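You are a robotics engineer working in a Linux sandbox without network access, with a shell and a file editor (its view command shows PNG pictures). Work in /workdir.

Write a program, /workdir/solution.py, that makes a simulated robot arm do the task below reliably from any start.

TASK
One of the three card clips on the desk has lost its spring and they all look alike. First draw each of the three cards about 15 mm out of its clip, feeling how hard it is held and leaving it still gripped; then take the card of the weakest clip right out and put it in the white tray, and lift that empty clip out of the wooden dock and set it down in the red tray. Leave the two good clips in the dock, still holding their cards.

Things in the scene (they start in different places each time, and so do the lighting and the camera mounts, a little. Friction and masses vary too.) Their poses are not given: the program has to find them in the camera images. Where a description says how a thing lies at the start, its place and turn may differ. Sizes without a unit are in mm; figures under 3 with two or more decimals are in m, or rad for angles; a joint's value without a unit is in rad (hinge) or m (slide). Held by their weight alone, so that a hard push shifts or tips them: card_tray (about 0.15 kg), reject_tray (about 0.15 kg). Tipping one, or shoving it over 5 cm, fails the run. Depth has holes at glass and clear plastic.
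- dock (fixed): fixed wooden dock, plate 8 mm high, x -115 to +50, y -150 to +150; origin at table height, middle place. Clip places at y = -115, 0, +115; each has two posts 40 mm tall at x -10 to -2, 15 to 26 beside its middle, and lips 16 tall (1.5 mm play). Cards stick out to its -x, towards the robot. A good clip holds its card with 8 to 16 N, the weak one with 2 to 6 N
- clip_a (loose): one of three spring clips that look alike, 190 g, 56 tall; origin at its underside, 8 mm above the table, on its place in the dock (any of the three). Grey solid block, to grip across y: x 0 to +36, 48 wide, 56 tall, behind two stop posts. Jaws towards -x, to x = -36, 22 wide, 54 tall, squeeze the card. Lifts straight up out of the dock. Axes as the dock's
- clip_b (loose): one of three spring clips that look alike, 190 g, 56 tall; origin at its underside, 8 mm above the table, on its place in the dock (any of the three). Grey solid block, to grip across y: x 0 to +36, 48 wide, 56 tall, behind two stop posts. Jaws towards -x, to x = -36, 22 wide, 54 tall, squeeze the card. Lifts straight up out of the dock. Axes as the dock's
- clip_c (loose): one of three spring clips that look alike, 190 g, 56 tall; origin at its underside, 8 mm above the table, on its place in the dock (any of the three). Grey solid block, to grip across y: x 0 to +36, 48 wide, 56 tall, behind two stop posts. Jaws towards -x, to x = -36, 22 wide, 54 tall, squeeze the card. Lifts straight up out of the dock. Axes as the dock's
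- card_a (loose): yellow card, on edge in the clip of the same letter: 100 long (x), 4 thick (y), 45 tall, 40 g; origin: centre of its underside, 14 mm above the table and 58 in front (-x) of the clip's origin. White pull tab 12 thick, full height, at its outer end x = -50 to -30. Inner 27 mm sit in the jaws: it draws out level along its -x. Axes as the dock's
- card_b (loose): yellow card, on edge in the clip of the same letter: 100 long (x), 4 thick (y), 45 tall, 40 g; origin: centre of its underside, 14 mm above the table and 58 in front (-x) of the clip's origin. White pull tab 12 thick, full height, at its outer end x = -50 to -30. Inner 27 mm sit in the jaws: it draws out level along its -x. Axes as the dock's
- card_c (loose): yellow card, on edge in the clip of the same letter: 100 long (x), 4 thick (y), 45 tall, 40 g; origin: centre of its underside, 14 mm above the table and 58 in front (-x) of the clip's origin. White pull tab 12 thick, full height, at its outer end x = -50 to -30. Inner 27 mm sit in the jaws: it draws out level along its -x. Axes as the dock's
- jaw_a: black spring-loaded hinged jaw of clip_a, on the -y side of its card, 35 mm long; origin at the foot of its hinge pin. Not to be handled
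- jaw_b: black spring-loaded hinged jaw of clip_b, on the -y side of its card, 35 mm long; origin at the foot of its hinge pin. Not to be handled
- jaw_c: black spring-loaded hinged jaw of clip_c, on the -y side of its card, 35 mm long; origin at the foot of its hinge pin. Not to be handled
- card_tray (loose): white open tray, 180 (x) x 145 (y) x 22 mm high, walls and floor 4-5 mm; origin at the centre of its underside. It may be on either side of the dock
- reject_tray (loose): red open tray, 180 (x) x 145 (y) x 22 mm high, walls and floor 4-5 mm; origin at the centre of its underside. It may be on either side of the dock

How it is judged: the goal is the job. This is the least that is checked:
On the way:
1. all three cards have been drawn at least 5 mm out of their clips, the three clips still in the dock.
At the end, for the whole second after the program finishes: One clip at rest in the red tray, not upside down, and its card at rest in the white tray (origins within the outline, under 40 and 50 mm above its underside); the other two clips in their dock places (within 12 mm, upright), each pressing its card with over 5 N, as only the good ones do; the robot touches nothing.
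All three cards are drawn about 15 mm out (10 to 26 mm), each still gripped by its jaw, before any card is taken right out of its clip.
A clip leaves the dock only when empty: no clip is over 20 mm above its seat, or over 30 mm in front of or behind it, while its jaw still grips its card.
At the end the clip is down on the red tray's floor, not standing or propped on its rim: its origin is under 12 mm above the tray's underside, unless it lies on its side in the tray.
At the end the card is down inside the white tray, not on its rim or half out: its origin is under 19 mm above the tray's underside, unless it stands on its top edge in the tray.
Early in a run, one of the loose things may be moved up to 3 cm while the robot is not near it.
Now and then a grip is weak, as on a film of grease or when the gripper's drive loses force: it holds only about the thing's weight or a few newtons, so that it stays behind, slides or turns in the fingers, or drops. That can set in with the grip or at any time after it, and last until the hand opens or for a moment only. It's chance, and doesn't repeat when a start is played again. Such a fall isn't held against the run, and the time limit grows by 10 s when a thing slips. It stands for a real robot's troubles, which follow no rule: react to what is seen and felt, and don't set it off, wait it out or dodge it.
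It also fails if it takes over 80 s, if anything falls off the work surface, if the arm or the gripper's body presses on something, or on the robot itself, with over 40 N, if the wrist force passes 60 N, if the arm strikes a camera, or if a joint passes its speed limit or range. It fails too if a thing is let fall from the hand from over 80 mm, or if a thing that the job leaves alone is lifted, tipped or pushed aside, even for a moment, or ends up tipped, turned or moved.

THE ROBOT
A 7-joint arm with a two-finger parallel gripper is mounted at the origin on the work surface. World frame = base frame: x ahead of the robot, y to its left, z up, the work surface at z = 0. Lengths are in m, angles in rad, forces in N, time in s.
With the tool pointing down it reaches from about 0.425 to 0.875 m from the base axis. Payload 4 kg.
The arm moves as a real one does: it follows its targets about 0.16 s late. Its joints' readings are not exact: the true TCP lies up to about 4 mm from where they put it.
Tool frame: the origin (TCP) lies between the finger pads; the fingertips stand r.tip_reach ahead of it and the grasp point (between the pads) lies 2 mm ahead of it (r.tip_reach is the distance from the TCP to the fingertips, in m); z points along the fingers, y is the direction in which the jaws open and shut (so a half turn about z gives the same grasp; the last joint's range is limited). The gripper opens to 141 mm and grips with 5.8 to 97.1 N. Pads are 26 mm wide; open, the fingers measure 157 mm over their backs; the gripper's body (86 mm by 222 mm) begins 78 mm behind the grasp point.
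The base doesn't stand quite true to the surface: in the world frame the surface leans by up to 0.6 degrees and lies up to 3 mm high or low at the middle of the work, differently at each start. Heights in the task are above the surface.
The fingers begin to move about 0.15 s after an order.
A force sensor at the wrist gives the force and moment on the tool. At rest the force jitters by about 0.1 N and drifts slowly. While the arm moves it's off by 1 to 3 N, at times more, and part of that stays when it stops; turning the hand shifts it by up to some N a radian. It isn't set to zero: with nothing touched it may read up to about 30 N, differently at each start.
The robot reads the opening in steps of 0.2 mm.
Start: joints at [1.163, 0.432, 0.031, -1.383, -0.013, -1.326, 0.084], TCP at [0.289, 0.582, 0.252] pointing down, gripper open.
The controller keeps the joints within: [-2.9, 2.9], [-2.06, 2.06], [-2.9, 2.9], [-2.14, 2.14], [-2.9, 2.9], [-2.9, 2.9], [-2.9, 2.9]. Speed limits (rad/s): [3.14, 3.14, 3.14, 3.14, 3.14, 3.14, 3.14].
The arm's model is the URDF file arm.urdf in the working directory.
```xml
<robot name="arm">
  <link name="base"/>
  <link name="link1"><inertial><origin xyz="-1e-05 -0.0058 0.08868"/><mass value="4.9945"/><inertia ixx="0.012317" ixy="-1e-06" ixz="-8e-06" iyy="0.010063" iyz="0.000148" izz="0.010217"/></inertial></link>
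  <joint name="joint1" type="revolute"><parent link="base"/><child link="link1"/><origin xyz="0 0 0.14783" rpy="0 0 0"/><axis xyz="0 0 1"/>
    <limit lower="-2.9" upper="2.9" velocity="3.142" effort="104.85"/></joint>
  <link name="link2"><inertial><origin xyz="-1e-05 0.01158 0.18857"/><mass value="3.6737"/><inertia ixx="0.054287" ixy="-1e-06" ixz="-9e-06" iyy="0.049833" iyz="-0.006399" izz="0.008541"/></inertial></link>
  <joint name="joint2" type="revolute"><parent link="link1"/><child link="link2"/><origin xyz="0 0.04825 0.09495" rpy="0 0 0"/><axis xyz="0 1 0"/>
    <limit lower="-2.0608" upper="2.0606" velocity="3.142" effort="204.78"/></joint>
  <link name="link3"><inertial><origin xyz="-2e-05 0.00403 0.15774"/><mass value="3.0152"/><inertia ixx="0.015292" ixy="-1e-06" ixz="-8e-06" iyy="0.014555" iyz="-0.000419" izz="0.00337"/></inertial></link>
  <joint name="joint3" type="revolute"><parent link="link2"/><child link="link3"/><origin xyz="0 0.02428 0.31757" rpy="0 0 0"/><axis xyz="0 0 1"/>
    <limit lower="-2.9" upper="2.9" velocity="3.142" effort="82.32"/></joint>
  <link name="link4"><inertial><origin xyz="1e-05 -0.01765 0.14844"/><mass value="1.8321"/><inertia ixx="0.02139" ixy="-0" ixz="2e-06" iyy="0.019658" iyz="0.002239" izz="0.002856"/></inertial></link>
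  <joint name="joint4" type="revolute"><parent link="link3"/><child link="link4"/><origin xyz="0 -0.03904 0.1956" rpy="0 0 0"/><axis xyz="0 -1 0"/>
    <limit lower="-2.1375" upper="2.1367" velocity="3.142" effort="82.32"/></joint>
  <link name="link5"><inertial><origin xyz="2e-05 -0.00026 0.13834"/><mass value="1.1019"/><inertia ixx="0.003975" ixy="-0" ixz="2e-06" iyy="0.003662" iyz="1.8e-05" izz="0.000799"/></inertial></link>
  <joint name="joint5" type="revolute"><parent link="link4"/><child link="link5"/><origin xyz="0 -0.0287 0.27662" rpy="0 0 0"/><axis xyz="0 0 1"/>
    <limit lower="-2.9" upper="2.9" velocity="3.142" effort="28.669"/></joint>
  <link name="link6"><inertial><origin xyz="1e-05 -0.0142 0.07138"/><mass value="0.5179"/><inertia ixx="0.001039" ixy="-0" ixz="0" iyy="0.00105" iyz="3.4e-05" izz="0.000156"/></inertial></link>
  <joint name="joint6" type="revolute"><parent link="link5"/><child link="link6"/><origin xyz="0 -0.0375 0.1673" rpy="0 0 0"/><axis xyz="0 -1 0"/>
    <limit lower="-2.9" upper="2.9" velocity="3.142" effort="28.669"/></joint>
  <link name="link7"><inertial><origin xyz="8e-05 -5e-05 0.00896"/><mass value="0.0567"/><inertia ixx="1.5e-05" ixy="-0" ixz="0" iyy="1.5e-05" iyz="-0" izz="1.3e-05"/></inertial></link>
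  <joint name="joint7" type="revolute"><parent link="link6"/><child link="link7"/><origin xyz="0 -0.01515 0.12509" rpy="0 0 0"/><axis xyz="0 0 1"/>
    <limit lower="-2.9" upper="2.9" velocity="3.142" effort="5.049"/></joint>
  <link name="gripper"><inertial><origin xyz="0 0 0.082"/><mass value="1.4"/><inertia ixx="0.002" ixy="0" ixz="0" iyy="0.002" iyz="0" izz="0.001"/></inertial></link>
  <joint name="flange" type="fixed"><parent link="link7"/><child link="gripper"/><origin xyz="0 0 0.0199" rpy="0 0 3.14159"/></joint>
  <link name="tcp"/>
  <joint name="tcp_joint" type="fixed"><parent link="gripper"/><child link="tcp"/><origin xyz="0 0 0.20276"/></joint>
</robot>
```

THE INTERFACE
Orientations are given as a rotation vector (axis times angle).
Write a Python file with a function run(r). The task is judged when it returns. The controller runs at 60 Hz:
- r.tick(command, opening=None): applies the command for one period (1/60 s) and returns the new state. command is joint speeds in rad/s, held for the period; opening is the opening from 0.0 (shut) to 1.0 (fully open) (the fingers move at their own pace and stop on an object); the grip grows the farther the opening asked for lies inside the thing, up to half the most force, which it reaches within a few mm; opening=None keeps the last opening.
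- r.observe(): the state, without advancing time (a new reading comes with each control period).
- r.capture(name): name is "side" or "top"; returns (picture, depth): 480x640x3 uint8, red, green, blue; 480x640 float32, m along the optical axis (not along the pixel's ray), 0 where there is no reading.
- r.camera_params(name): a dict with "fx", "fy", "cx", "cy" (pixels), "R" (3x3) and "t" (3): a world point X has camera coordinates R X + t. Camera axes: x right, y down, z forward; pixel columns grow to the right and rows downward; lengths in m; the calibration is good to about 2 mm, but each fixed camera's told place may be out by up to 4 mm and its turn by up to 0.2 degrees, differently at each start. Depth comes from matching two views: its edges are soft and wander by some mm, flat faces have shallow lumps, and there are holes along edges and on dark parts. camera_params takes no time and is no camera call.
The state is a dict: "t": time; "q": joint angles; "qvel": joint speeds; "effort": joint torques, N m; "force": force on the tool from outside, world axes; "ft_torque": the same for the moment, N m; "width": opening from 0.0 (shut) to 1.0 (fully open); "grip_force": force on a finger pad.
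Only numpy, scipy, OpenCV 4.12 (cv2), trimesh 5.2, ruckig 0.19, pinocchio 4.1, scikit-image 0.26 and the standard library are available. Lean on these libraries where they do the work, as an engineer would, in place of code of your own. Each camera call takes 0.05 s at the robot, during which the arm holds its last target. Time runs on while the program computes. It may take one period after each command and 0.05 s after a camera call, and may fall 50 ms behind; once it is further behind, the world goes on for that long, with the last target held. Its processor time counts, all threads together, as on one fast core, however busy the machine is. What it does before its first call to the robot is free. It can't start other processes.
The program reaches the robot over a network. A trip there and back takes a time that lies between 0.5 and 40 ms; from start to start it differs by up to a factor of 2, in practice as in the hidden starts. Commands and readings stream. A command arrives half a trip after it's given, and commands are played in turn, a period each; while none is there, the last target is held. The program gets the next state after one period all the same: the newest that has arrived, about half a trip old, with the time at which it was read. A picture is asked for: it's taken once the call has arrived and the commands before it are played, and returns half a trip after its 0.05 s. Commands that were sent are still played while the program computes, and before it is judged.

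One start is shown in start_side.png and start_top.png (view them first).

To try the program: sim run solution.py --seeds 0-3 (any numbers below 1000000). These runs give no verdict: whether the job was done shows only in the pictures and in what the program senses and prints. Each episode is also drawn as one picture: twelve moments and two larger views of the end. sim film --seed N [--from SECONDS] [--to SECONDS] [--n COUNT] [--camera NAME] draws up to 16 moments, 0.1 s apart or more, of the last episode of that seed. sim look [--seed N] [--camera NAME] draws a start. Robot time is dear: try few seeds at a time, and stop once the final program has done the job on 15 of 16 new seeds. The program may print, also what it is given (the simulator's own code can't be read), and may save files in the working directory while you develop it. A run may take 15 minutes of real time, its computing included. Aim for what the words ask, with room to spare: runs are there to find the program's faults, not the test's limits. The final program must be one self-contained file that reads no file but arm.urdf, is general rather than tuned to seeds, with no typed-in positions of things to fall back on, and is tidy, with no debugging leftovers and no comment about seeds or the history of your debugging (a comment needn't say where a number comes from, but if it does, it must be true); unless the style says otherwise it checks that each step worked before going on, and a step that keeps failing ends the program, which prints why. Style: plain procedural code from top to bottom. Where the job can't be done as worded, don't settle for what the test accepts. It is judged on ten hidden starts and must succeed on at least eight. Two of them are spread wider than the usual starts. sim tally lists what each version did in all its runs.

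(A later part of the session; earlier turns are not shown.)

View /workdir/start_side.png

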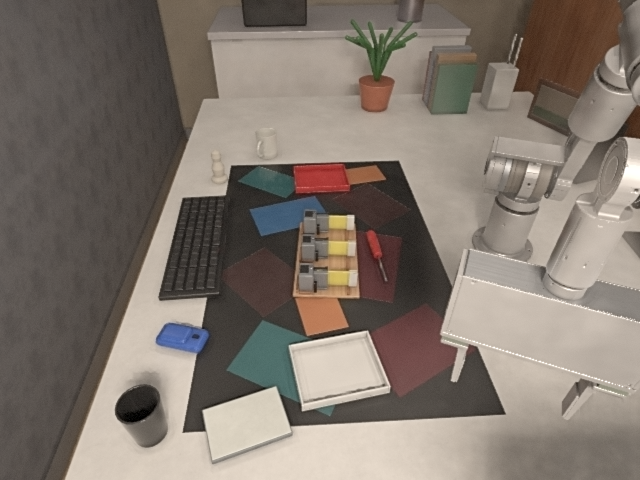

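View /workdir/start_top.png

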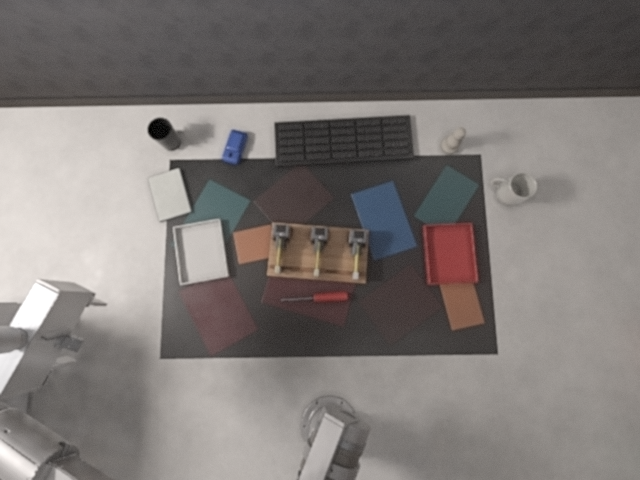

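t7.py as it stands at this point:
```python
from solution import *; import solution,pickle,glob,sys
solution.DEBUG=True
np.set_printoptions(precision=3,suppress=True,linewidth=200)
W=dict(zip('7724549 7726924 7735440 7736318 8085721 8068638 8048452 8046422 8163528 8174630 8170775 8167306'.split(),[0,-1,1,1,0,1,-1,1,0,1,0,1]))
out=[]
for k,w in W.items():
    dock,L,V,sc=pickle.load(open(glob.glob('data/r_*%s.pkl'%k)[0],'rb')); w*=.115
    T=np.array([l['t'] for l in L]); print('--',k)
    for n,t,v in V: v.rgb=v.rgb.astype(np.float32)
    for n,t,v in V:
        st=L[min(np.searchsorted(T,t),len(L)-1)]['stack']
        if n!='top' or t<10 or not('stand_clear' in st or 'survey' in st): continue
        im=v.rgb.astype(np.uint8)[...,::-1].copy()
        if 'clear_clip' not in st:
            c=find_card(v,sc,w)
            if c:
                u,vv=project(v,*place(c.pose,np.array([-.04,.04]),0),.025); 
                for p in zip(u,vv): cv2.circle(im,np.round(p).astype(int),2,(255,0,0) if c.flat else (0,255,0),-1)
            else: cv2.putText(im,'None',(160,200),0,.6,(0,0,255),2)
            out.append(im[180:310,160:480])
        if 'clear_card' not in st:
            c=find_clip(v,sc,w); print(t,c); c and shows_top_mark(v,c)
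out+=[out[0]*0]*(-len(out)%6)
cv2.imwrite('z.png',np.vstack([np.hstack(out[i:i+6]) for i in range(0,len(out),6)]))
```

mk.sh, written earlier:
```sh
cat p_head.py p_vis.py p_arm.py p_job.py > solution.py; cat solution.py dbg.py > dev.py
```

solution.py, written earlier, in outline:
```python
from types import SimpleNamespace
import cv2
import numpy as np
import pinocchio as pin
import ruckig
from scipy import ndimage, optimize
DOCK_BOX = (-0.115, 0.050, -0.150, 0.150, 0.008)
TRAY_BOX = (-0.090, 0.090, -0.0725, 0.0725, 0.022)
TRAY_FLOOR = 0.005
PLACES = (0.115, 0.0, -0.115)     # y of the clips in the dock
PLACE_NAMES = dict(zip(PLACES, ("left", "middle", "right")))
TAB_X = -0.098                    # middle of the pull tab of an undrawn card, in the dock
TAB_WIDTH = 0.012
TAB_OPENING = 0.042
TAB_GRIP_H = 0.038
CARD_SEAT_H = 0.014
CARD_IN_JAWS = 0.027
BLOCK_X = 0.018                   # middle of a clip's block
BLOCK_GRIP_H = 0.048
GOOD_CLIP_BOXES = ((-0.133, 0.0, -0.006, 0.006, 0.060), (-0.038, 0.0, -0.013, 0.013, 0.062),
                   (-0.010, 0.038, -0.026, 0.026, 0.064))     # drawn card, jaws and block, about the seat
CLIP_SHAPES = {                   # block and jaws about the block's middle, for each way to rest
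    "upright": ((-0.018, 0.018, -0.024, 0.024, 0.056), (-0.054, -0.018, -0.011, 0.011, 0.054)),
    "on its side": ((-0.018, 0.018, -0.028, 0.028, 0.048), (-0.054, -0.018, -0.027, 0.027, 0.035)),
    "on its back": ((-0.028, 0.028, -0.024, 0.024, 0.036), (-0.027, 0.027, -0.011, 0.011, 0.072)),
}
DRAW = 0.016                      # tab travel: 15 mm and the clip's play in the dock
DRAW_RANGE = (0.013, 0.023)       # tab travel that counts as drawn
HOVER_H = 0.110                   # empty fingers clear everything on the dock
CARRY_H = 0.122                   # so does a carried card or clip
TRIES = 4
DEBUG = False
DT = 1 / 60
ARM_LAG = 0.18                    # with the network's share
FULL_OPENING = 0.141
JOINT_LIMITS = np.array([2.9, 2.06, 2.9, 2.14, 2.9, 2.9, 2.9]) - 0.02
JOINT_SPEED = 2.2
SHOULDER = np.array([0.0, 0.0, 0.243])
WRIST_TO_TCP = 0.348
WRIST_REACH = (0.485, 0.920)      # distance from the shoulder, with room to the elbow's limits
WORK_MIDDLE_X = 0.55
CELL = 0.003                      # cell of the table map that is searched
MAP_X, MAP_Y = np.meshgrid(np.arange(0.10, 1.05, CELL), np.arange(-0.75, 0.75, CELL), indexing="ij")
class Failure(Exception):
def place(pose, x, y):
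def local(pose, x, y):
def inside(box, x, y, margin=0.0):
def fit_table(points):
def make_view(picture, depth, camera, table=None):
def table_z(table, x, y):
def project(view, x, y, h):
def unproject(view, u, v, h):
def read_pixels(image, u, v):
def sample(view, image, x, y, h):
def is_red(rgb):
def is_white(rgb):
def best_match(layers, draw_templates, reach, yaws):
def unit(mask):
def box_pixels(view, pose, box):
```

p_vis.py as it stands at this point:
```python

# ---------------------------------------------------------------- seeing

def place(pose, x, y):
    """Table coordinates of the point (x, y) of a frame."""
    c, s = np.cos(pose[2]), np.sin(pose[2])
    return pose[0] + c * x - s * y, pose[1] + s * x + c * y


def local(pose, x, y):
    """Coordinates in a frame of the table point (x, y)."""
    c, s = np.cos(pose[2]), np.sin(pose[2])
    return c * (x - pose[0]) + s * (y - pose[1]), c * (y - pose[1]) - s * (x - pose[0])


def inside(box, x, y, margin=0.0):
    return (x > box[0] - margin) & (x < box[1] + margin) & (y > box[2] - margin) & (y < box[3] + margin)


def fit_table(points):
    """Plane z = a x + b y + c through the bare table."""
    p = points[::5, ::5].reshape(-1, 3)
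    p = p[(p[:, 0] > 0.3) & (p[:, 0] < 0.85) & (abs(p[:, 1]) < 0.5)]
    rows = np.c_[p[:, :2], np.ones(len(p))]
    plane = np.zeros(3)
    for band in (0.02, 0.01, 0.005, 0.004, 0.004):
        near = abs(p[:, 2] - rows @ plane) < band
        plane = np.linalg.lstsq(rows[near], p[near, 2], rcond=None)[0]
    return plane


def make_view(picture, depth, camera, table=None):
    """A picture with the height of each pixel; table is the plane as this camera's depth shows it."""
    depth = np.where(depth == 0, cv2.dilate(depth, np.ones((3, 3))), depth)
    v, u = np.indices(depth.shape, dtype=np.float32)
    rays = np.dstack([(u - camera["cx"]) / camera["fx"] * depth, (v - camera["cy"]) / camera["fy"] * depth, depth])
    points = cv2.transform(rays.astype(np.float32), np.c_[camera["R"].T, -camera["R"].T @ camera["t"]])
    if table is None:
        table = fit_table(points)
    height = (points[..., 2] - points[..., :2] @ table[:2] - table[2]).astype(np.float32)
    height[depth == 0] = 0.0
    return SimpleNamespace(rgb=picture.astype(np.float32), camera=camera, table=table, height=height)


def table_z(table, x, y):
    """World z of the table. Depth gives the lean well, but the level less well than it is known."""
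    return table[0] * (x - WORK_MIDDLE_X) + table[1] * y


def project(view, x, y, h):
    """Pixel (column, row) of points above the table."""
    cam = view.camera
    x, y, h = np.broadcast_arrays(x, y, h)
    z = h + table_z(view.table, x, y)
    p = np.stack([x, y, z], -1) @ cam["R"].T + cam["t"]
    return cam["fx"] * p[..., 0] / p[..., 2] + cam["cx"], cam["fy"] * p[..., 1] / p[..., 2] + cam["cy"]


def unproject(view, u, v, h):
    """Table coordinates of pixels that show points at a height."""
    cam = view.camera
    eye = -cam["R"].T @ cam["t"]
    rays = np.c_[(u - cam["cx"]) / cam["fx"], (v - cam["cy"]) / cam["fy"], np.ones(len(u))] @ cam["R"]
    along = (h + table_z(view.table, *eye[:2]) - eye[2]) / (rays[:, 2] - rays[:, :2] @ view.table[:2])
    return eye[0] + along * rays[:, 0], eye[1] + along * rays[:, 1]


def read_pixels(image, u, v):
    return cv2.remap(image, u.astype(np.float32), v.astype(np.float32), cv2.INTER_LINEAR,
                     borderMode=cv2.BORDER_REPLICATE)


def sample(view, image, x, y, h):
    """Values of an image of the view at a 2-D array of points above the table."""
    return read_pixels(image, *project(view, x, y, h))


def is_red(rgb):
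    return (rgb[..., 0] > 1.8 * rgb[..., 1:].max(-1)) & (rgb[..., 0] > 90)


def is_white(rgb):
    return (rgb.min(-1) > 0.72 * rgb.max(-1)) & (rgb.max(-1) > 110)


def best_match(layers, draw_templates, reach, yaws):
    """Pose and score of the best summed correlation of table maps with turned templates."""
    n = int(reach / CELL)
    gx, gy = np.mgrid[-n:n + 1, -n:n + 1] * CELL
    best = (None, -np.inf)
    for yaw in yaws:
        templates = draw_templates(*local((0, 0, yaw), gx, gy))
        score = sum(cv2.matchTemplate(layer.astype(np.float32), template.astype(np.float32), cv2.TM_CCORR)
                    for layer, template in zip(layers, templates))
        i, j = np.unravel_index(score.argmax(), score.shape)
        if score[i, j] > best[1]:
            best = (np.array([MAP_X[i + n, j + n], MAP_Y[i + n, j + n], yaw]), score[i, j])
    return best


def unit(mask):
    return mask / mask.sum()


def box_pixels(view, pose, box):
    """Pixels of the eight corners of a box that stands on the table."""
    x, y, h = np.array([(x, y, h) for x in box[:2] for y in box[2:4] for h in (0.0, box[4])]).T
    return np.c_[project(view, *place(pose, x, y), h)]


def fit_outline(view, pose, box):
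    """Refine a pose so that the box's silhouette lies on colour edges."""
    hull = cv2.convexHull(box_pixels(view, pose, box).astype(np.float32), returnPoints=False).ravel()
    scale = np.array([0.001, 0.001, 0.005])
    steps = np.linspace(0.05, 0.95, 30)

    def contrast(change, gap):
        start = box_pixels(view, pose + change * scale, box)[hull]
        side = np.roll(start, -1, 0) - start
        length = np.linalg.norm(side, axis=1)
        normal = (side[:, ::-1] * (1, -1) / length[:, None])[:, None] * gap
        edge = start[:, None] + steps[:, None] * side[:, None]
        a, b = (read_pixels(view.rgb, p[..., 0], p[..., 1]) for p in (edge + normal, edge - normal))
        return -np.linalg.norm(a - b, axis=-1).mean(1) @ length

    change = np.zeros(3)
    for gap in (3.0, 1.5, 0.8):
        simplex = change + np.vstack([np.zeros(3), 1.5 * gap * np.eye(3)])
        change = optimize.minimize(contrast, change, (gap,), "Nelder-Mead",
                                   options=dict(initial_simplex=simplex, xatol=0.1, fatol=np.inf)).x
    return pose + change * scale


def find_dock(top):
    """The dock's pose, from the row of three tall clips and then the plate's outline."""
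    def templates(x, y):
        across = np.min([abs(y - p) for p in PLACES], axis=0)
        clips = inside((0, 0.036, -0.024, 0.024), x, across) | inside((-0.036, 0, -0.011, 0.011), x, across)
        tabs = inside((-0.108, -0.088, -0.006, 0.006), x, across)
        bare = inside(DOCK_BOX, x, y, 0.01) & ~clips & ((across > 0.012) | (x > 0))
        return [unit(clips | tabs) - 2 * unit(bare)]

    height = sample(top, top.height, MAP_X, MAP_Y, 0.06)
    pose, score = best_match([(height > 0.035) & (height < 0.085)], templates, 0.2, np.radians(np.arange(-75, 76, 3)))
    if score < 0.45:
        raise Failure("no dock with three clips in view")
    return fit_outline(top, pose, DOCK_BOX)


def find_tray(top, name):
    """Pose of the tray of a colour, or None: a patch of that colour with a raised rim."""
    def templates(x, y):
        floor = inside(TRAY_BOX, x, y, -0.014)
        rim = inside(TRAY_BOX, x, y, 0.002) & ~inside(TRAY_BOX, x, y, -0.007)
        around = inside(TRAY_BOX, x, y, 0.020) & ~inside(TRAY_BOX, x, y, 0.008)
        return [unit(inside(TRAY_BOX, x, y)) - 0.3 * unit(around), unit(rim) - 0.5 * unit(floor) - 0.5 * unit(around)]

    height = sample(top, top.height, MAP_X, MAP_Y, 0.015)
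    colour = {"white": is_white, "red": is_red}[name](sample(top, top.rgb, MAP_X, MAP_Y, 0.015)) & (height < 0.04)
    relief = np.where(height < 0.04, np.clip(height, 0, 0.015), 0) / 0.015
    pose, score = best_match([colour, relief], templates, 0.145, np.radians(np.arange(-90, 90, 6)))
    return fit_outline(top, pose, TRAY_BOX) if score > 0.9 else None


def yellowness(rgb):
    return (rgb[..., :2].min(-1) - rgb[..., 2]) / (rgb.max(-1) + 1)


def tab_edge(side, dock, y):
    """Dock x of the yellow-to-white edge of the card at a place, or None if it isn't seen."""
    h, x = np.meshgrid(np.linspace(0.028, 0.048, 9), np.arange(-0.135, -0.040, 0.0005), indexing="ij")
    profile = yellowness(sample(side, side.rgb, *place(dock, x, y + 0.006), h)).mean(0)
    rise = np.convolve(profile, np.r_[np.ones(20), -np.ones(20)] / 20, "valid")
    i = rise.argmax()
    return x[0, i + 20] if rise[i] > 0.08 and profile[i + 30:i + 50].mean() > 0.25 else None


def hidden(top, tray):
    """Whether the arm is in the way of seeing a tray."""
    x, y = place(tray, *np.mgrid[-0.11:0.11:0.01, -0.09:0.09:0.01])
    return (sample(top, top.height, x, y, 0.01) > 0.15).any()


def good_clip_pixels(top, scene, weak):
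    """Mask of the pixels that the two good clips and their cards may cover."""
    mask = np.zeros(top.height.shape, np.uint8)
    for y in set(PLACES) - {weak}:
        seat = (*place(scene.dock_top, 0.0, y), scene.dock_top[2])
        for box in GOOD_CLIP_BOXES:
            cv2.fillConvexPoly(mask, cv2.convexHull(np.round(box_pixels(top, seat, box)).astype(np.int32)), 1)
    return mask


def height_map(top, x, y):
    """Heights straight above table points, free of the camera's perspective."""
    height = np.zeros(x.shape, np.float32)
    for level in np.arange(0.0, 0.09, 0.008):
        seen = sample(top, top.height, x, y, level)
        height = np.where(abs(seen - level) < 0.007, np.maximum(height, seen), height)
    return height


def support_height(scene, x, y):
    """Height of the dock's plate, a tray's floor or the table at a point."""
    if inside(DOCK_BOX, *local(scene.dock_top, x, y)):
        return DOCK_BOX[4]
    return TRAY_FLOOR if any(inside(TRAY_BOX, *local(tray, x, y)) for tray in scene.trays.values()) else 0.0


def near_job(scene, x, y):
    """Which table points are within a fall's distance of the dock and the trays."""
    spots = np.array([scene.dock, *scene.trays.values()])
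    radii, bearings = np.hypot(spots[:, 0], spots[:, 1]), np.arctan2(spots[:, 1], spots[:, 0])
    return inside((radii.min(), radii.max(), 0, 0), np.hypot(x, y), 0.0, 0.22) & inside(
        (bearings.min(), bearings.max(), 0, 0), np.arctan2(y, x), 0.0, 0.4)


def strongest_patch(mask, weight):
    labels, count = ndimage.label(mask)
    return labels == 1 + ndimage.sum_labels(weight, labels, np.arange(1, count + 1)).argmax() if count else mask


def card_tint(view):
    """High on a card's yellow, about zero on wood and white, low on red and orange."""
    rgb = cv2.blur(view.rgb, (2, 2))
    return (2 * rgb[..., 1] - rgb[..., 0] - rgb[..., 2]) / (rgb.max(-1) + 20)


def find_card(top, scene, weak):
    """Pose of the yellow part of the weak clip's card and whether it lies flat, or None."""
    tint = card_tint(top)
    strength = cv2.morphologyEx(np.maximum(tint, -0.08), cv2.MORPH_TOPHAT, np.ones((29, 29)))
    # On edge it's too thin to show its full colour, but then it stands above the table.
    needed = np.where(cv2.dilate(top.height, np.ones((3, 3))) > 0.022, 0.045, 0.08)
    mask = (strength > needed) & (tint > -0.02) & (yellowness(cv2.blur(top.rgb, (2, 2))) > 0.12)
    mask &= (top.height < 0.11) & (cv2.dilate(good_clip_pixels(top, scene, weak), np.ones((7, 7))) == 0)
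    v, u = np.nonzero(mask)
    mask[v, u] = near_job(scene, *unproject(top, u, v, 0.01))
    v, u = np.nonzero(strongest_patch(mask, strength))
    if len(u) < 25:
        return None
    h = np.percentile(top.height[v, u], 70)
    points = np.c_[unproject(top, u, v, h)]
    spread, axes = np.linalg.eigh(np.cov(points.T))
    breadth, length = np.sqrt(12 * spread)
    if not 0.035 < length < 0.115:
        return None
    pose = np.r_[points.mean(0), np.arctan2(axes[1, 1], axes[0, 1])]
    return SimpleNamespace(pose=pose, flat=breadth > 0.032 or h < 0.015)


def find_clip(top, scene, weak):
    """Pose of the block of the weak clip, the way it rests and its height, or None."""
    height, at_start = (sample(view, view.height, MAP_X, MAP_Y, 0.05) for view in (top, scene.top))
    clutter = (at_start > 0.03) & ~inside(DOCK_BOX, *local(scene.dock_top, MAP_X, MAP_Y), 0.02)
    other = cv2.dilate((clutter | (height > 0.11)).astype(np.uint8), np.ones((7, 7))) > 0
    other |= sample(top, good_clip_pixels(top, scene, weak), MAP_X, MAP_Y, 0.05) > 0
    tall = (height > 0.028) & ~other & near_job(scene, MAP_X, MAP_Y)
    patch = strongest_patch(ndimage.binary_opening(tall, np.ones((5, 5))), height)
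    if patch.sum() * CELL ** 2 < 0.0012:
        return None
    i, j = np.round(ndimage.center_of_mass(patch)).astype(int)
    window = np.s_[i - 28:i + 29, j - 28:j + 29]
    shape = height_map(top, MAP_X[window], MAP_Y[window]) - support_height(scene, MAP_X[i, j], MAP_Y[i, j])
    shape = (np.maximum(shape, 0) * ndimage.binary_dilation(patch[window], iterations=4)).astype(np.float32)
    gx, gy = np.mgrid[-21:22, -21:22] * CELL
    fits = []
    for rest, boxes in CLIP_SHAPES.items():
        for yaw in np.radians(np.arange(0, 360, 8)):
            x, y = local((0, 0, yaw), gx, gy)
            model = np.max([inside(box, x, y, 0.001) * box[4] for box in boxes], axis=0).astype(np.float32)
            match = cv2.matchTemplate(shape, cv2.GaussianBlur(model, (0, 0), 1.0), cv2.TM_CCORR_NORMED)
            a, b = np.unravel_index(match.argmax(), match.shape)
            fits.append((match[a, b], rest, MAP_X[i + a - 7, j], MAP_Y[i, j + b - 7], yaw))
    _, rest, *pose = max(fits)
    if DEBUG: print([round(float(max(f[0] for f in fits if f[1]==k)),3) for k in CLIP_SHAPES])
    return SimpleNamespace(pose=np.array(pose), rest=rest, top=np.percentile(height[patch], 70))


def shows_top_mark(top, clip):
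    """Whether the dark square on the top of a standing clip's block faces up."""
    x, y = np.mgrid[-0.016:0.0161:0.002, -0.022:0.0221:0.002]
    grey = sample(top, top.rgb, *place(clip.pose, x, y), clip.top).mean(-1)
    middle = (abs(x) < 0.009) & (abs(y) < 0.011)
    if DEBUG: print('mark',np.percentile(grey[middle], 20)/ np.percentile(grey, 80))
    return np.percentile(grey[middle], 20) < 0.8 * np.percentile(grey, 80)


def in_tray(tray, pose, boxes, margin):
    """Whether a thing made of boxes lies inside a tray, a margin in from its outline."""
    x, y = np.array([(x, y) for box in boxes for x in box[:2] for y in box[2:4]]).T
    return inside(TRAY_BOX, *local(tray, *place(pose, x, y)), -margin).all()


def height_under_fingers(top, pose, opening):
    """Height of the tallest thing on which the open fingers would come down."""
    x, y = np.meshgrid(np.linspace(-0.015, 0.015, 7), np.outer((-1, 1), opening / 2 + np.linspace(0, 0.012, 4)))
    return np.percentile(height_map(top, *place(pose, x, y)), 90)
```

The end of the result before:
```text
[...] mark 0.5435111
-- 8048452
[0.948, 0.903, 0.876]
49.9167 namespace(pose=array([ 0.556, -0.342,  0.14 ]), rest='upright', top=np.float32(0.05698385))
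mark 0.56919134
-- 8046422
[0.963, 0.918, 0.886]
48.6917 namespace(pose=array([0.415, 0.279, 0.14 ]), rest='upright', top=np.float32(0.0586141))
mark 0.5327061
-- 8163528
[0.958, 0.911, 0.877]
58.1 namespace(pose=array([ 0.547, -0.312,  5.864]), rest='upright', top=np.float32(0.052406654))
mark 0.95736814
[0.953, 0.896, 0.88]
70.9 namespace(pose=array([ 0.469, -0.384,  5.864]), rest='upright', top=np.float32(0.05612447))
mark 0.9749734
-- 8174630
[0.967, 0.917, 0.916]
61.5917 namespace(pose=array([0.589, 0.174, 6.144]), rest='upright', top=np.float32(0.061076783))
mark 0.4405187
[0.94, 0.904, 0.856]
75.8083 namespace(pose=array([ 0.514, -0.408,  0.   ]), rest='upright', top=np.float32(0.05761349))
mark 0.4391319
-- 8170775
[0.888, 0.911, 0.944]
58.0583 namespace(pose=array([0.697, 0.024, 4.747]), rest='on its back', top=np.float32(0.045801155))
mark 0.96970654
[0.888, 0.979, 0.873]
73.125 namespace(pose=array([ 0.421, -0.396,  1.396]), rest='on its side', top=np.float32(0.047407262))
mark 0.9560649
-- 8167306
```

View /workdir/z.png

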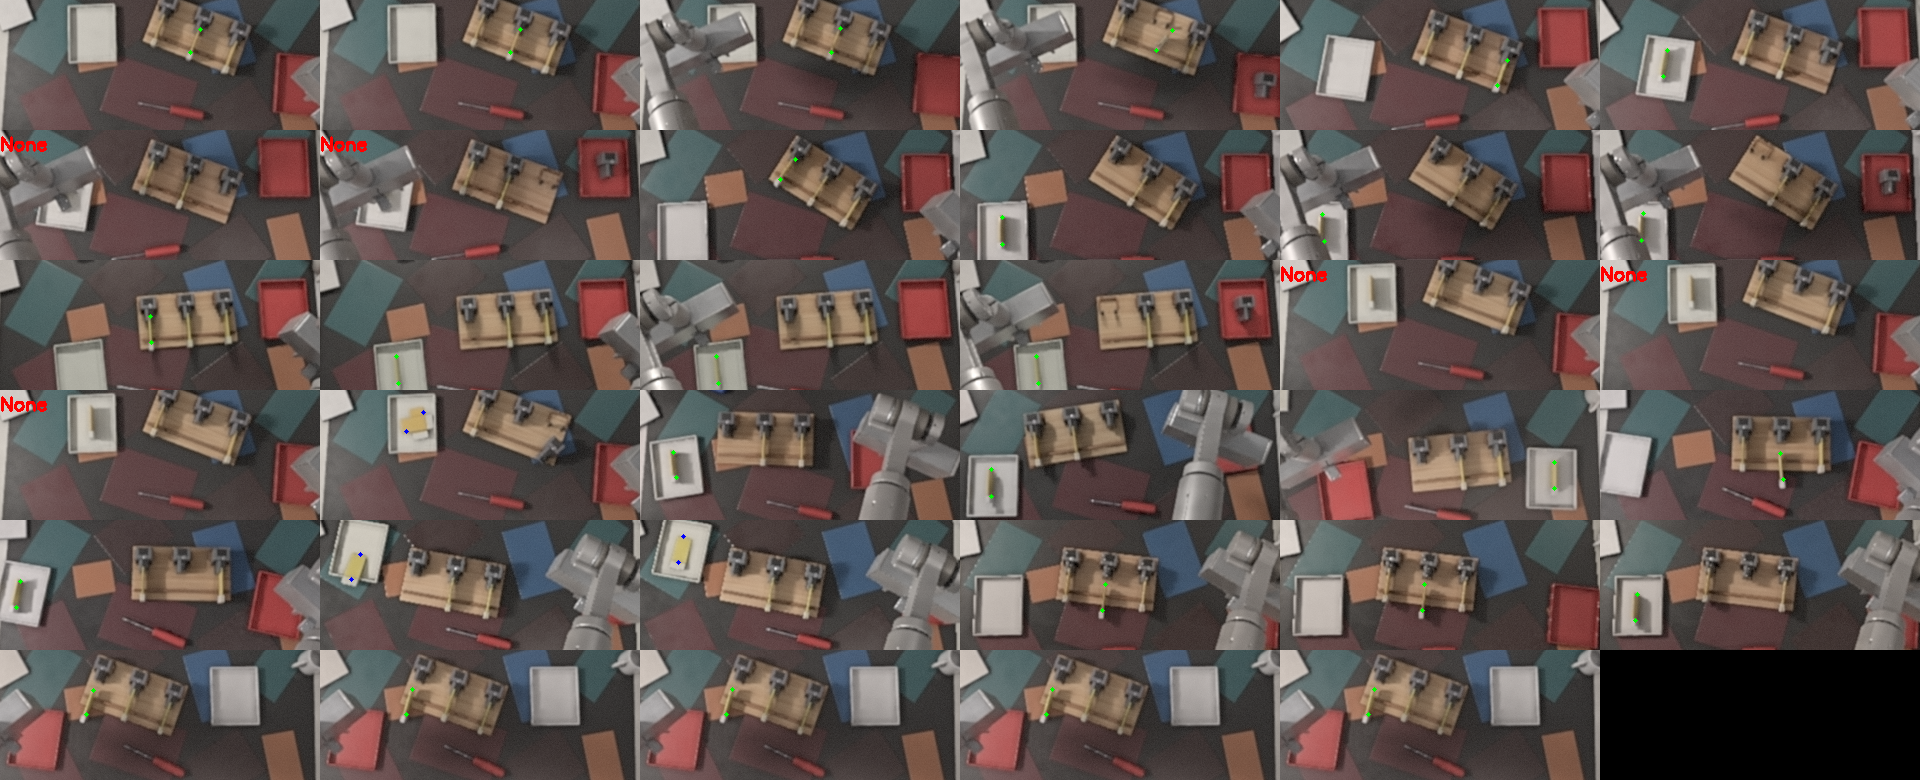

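```bash
cd /workdir; python - <<'E'
s=open('p_vis.py').read()
a=s.index('def card_tint'); b=s.index('    v, u = np.nonzero(mask)')
s=s[:a]+'''def card_pixels(top, scene):
    """Mask of the pixels that are yellower than their surroundings, and by how much."""
    def stands_out(image):
        return cv2.morphologyEx(image, cv2.MORPH_TOPHAT, np.ones((29, 29)))

    rgb = cv2.blur(top.rgb, (2, 2))
    yellow = yellowness(rgb)
    # Wood is yellowish too, but redder: on the dock only the greener tint tells a card from it.
    tint = (2 * rgb[..., 1] - rgb[..., 0] - rgb[..., 2]) / (rgb.max(-1) + 20)
    off_dock = cv2.dilate(box_mask(top, scene.dock_top, [DOCK_BOX]), np.ones((7, 7))) == 0
    strength = np.maximum(stands_out(np.maximum(tint, -0.08)), 0.7 * stands_out(yellow) * off_dock)
    # A card on edge is too thin to show its full colour, but it stands above the table.
    needed = np.where(cv2.dilate(top.height, np.ones((3, 3))) > 0.022, 0.045, 0.08)
    return (strength > needed) & (tint > -0.02) & (yellow > 0.12) & (top.height < 0.11), strength


def find_card(top, scene, weak):
    """Pose of the yellow part of the weak clip's card and whether it lies flat, or None."""
    mask, strength = card_pixels(top, scene)
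    mask &= cv2.dilate(good_clip_pixels(top, scene, weak), np.ones((7, 7))) == 0
'''+s[b:]
a=s.index('def good_clip_pixels'); b=s.index('def height_map')
s=s[:a]+'''def box_mask(view, pose, boxes):
    mask = np.zeros(view.height.shape, np.uint8)
    for box in boxes:
        cv2.fillConvexPoly(mask, cv2.convexHull(np.round(box_pixels(view, pose, box)).astype(np.int32)), 1)
    return mask


def good_clip_pixels(top, scene, weak):
    """Mask of the pixels that the two good clips and their cards may cover."""
    dock = scene.dock_top
    return sum(box_mask(top, (*place(dock, 0.0, y), dock[2]), GOOD_CLIP_BOXES) for y in PLACES if y != weak)


'''+s[b:]
s=s.replace("clutter = (at_start > 0.03)","clutter = (at_start > 0.02)").replace("tall = (height > 0.028)","tall = (height > 0.023)")
s=s.replace("            fits.append((match[a, b], rest,","            fits.append((match[a, b] - 3 * abs(shape.max() - model.max()), rest,")
s=s.replace("np.percentile(height[patch], 70)","np.percentile(height[patch], 80)")
open('p_vis.py','w').write(s)
E
sh mk.sh; python t7.py | grep -v mark | paste - - | cut -c1-150 | tail -22; python - <<'E'
from solution import *; import pickle
dock,L,V,sc=pickle.load(open('data/r_1799218085721.pkl','rb'))
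for n,t,v in V:
    if n=='top' and 45<t<46:
        v.rgb=v.rgb.astype(np.float32); rgb=cv2.blur(v.rgb,(2,2)); np.set_printoptions(precision=2,suppress=True,linewidth=200)
        print(yellowness(rgb)[208,244:260]); print(((2*rgb[...,1]-rgb[...,0]-rgb[...,2])/(rgb.max(-1)+20))[208,244:260]); print(v.height[208,244:260]*1e3)
E
```

View /workdir/z.png

```text
25.45 namespace(pose=array([ 0.667, -0.009,  5.864]), rest='upright', top=np.float32(0.063313715))	[0.954, 0.879, 0.856]
39.775 namespace(pose=array([ 0.664, -0.012,  5.585]), rest='upright', top=np.float32(0.060806215))	[0.946, 0.888, 0.856]
41.7417 namespace(pose=array([ 0.667, -0.012,  5.725]), rest='upright', top=np.float32(0.061762847))	[0.945, 0.882, 0.841]
54.0417 namespace(pose=array([ 0.583, -0.408,  0.   ]), rest='upright', top=np.float32(0.05874691))	-- 7736318
[0.945, 0.87, 0.86]	30.075 namespace(pose=array([0.577, 0.039, 0.14 ]), rest='upright', top=np.float32(0.0632662))
[0.952, 0.877, 0.873]	43.7667 namespace(pose=array([0.577, 0.036, 0.   ]), rest='upright', top=np.float32(0.061875362))
[0.951, 0.879, 0.863]	45.725 namespace(pose=array([0.577, 0.036, 0.   ]), rest='upright', top=np.float32(0.0624172))
[0.932, 0.873, 0.826]	57.7083 namespace(pose=array([ 0.574, -0.381,  0.   ]), rest='upright', top=np.float32(0.056811694))
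-- 8085721	-- 8068638
[0.961, 0.878, 0.856]	47.5083 namespace(pose=array([0.625, 0.234, 6.144]), rest='upright', top=np.float32(0.060645193))
[0.946, 0.85, 0.851]	60.55 namespace(pose=array([ 0.529, -0.225,  0.   ]), rest='upright', top=np.float32(0.05830627))
-- 8048452	[0.93, 0.865, 0.843]
49.9167 namespace(pose=array([ 0.556, -0.342,  0.14 ]), rest='upright', top=np.float32(0.05865915))	-- 8046422
[0.95, 0.882, 0.851]	48.6917 namespace(pose=array([0.415, 0.279, 0.14 ]), rest='upright', top=np.float32(0.059689607))
-- 8163528	[0.947, 0.882, 0.837]
58.1 namespace(pose=array([ 0.547, -0.312,  5.864]), rest='upright', top=np.float32(0.052980646))	[0.951, 0.871, 0.834]
70.9 namespace(pose=array([ 0.469, -0.384,  5.864]), rest='upright', top=np.float32(0.05678195))	-- 8174630
[0.953, 0.879, 0.882]	61.5917 namespace(pose=array([0.589, 0.174, 6.144]), rest='upright', top=np.float32(0.06332336))
[0.924, 0.867, 0.821]	75.8083 namespace(pose=array([ 0.514, -0.408,  0.   ]), rest='upright', top=np.float32(0.058656406))
-- 8170775	[0.886, 0.969, 0.822]
58.0583 namespace(pose=array([0.691, 0.024, 3.072]), rest='on its side', top=np.float32(0.046030585))	[0.867, 0.973, 0.803]
73.125 namespace(pose=array([ 0.421, -0.396,  1.396]), rest='on its side', top=np.float32(0.0491177))	-- 8167306
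[0.06 0.06 0.07 0.08 0.09 0.1  0.12 0.15 0.18 0.18 0.15 0.11 0.09 0.08 0.07 0.07]
[0.03 0.03 0.03 0.03 0.04 0.04 0.05 0.06 0.07 0.07 0.06 0.04 0.04 0.04 0.04 0.03]
[ 3.5   5.88  4.23  6.64 11.95 18.27 29.14 33.29 22.75 15.79 16.16  0.79  4.62  5.11  0.57  0.15]
```

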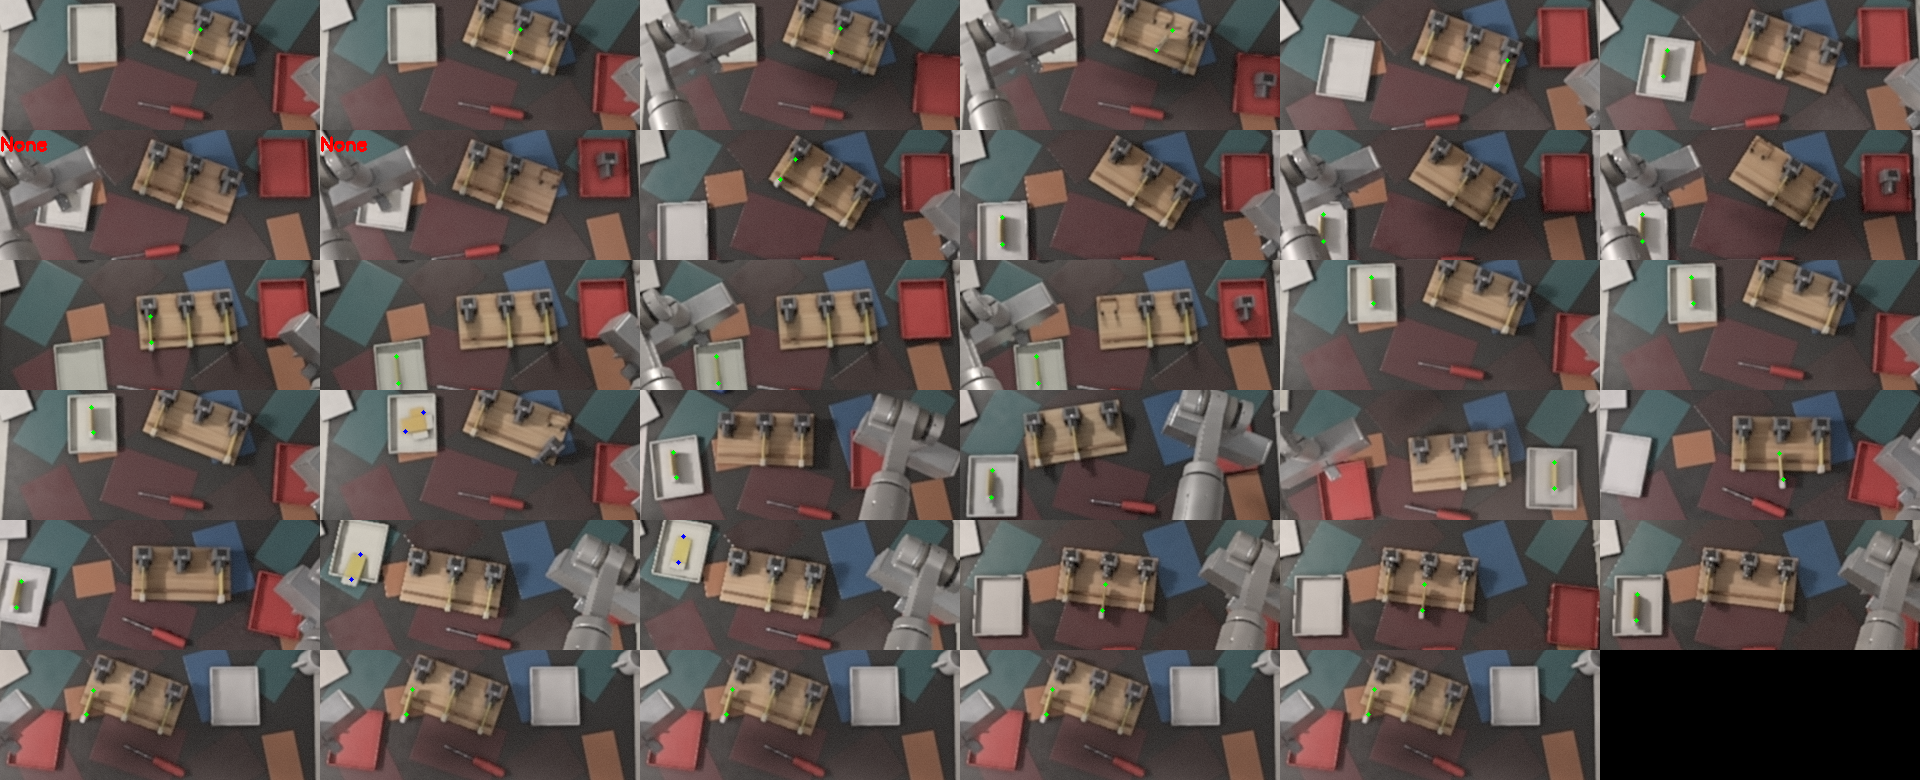

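```bash
cd /workdir; python - <<'E'
s=open('p_vis.py').read()
s=s.replace('''    rgb = cv2.blur(top.rgb, (2, 2))
    yellow''','''    few = top.rgb[::8, ::8]
    white = np.median(few[is_white(few)], axis=0)
    rgb = cv2.blur(top.rgb, (2, 2)) * (white.mean() / white)
    yellow''')
s=s.replace('''    needed = np.where(cv2.dilate(top.height, np.ones((3, 3))) > 0.022, 0.045, 0.08)
    return (strength > needed) & (tint > -0.02) & (yellow > 0.12) & (top.height < 0.11), strength
''','''    raised = cv2.dilate(top.height, np.ones((3, 3))) > 0.022
    mask = (strength > np.where(raised, 0.045, 0.08)) & (tint > -0.02) & (yellow > 0.09)
    mask |= raised & (box_mask(top, scene.trays["white"], [(-0.065, 0.065, -0.04, 0.04, 0.02)]) > 0)
    return mask & (cv2.dilate(top.height, np.ones((7, 7))) < 0.12), strength
''').replace('"""Mask of the pixels that are yellower than their surroundings, and by how much."""','"""Mask of the pixels that may show a card, and how much yellower than their surroundings they are."""')
s=s.replace("if not 0.035 < length < 0.115:","if not 0.035 < length < 0.130:")
s=''.join(l for l in s.splitlines(True) if 'DEBUG' not in l)
open('p_vis.py','w').write(s)
E
sed -i '/^DEBUG/d' p_head.py; sh mk.sh; python t7.py >/dev/null; sim run dev.py --seeds 11-14;  sim run drop.py --seeds 15-18
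```

View /workdir/z.png

```text
seed 11: ran (48.68 s, 1.18 s of it while the program computed)
  peaks (forces smoothed over 0.04 s; joint_speed as a share of its limit): {'wrist_N': 11.13, 'joint_speed': 0.5}
  printed:
    left card: drawn 15.5 mm, pull 5.6 N
    middle card: drawn 16.5 mm, pull 5.9 N
    right card: drawn 16.5 mm, pull 0.7 N
    the right clip is the weak one
    the card is in the white tray
    the clip is in the red tray, upright
    done
    data/r_1799218485763.pkl
seed 12: ran (50.29 s, 1.11 s of it while the program computed)
  peaks (forces smoothed over 0.04 s; joint_speed as a share of its limit): {'wrist_N': 11.64, 'joint_speed': 0.38}
  printed:
    left card: drawn 16.0 mm, pull 0.9 N
    middle card: drawn 16.0 mm, pull 5.9 N
    right card: drawn 16.0 mm, pull 6.5 N
    the left clip is the weak one
    the card is in the white tray
    the clip is in the red tray, upright
    done
    data/r_1799218485996.pkl
seed 13: stopped at 0.15 s: the program stopped with an error, or used up its computing time (0.15 s)
  peaks (forces smoothed over 0.04 s; joint_speed as a share of its limit): {'wrist_N': 0.34, 'joint_speed': 0.0}
  printed:
    Traceback (most recent call last):
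      File "/workdir/dev.py", line 870, in run
        _pk.dump((_X['scene'].dock,_L,_V,_X['scene']),open(n,'wb'))
                  ~~^^^^^^^^^
    KeyError: 'scene'
    stopped: not every clip shows a card
    data/r_1799218432800.pkl
seed 14: stopped at 0.14 s: the program stopped with an error, or used up its computing time (0.14 s)
  peaks (forces smoothed over 0.04 s; joint_speed as a share of its limit): {'wrist_N': 0.02, 'joint_speed': 0.0}
  printed:
    Traceback (most recent call last):
      File "/workdir/dev.py", line 870, in run
        _pk.dump((_X['scene'].dock,_L,_V,_X['scene']),open(n,'wb'))
                  ~~^^^^^^^^^
    KeyError: 'scene'
    stopped: not every clip shows a card
    data/r_1799218432833.pkl
seed 11 drawn, picture: /workdir/pics/film_26_11.png
seed 12 drawn, picture: /workdir/pics/film_26_12.png
4 run
seed 15: stopped at 0.17 s: the program stopped with an error, or used up its computing time (0.17 s)
  peaks (forces smoothed over 0.04 s; joint_speed as a share of its limit): {'wrist_N': 0.02, 'joint_speed': 0.0}
  printed:
    Traceback (most recent call last):
      File "/workdir/drop.py", line 870, in run
        _pk.dump((_X['scene'].dock,_L,_V,_X['scene']),open(n,'wb'))
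                  ~~^^^^^^^^^
    KeyError: 'scene'
    stopped: no red tray in view
    data/r_1799218492591.pkl
seed 16: stopped at 0.17 s: the program stopped with an error, or used up its computing time (0.17 s)
  peaks (forces smoothed over 0.04 s; joint_speed as a share of its limit): {'wrist_N': 0.01, 'joint_speed': 0.0}
  printed:
    Traceback (most recent call last):
      File "/workdir/drop.py", line 870, in run
        _pk.dump((_X['scene'].dock,_L,_V,_X['scene']),open(n,'wb'))
                  ~~^^^^^^^^^
    KeyError: 'scene'
    stopped: not every clip shows a card
    data/r_1799218492568.pkl
seed 17: ran (75.43 s, 1.72 s of it while the program computed)
  peaks (forces smoothed over 0.04 s; joint_speed as a share of its limit): {'wrist_N': 35.86, 'joint_speed': 0.43}
  printed:
    weak grip: gripping afresh
    right card: drawn 15.5 mm, pull 0.6 N
    middle card: drawn 15.0 mm, pull 5.8 N
    left card: drawn 16.0 mm, pull 5.5 N
    the right clip is the weak one
    drop card after 0.97
    lost hold on the way to the white tray
    the card lies loose: picking it up
    the card is in the white tray
    drop clip after 0.77
    lost hold on the way to the red tray
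    the clip lies loose, on its back: picking it up
    weak grip: gripping afresh
    the clip is in the red tray, on its back
    done
    data/r_1799218570592.pkl
seed 18: ran (60.38 s, 1.4 s of it while the program computed)
  peaks (forces smoothed over 0.04 s; joint_speed as a share of its limit): {'wrist_N': 22.7, 'joint_speed': 0.55}
  printed:
    right card: drawn 15.5 mm, pull 0.8 N
    middle card: drawn 17.0 mm, pull 6.5 N
    left card: drawn 16.0 mm, pull 6.0 N
    the right clip is the weak one
    drop card after 1.73
    the card is in the white tray
    drop clip after 1.11
    lost hold on the way to the red tray
    the clip lies loose, on its back: picking it up
    the clip is in the red tray, on its back
    done
    data/r_1799218554798.pkl
seed 17 drawn, picture: /workdir/pics/film_30_17.png
seed 18 drawn, picture: /workdir/pics/film_30_18.png
4 run
```

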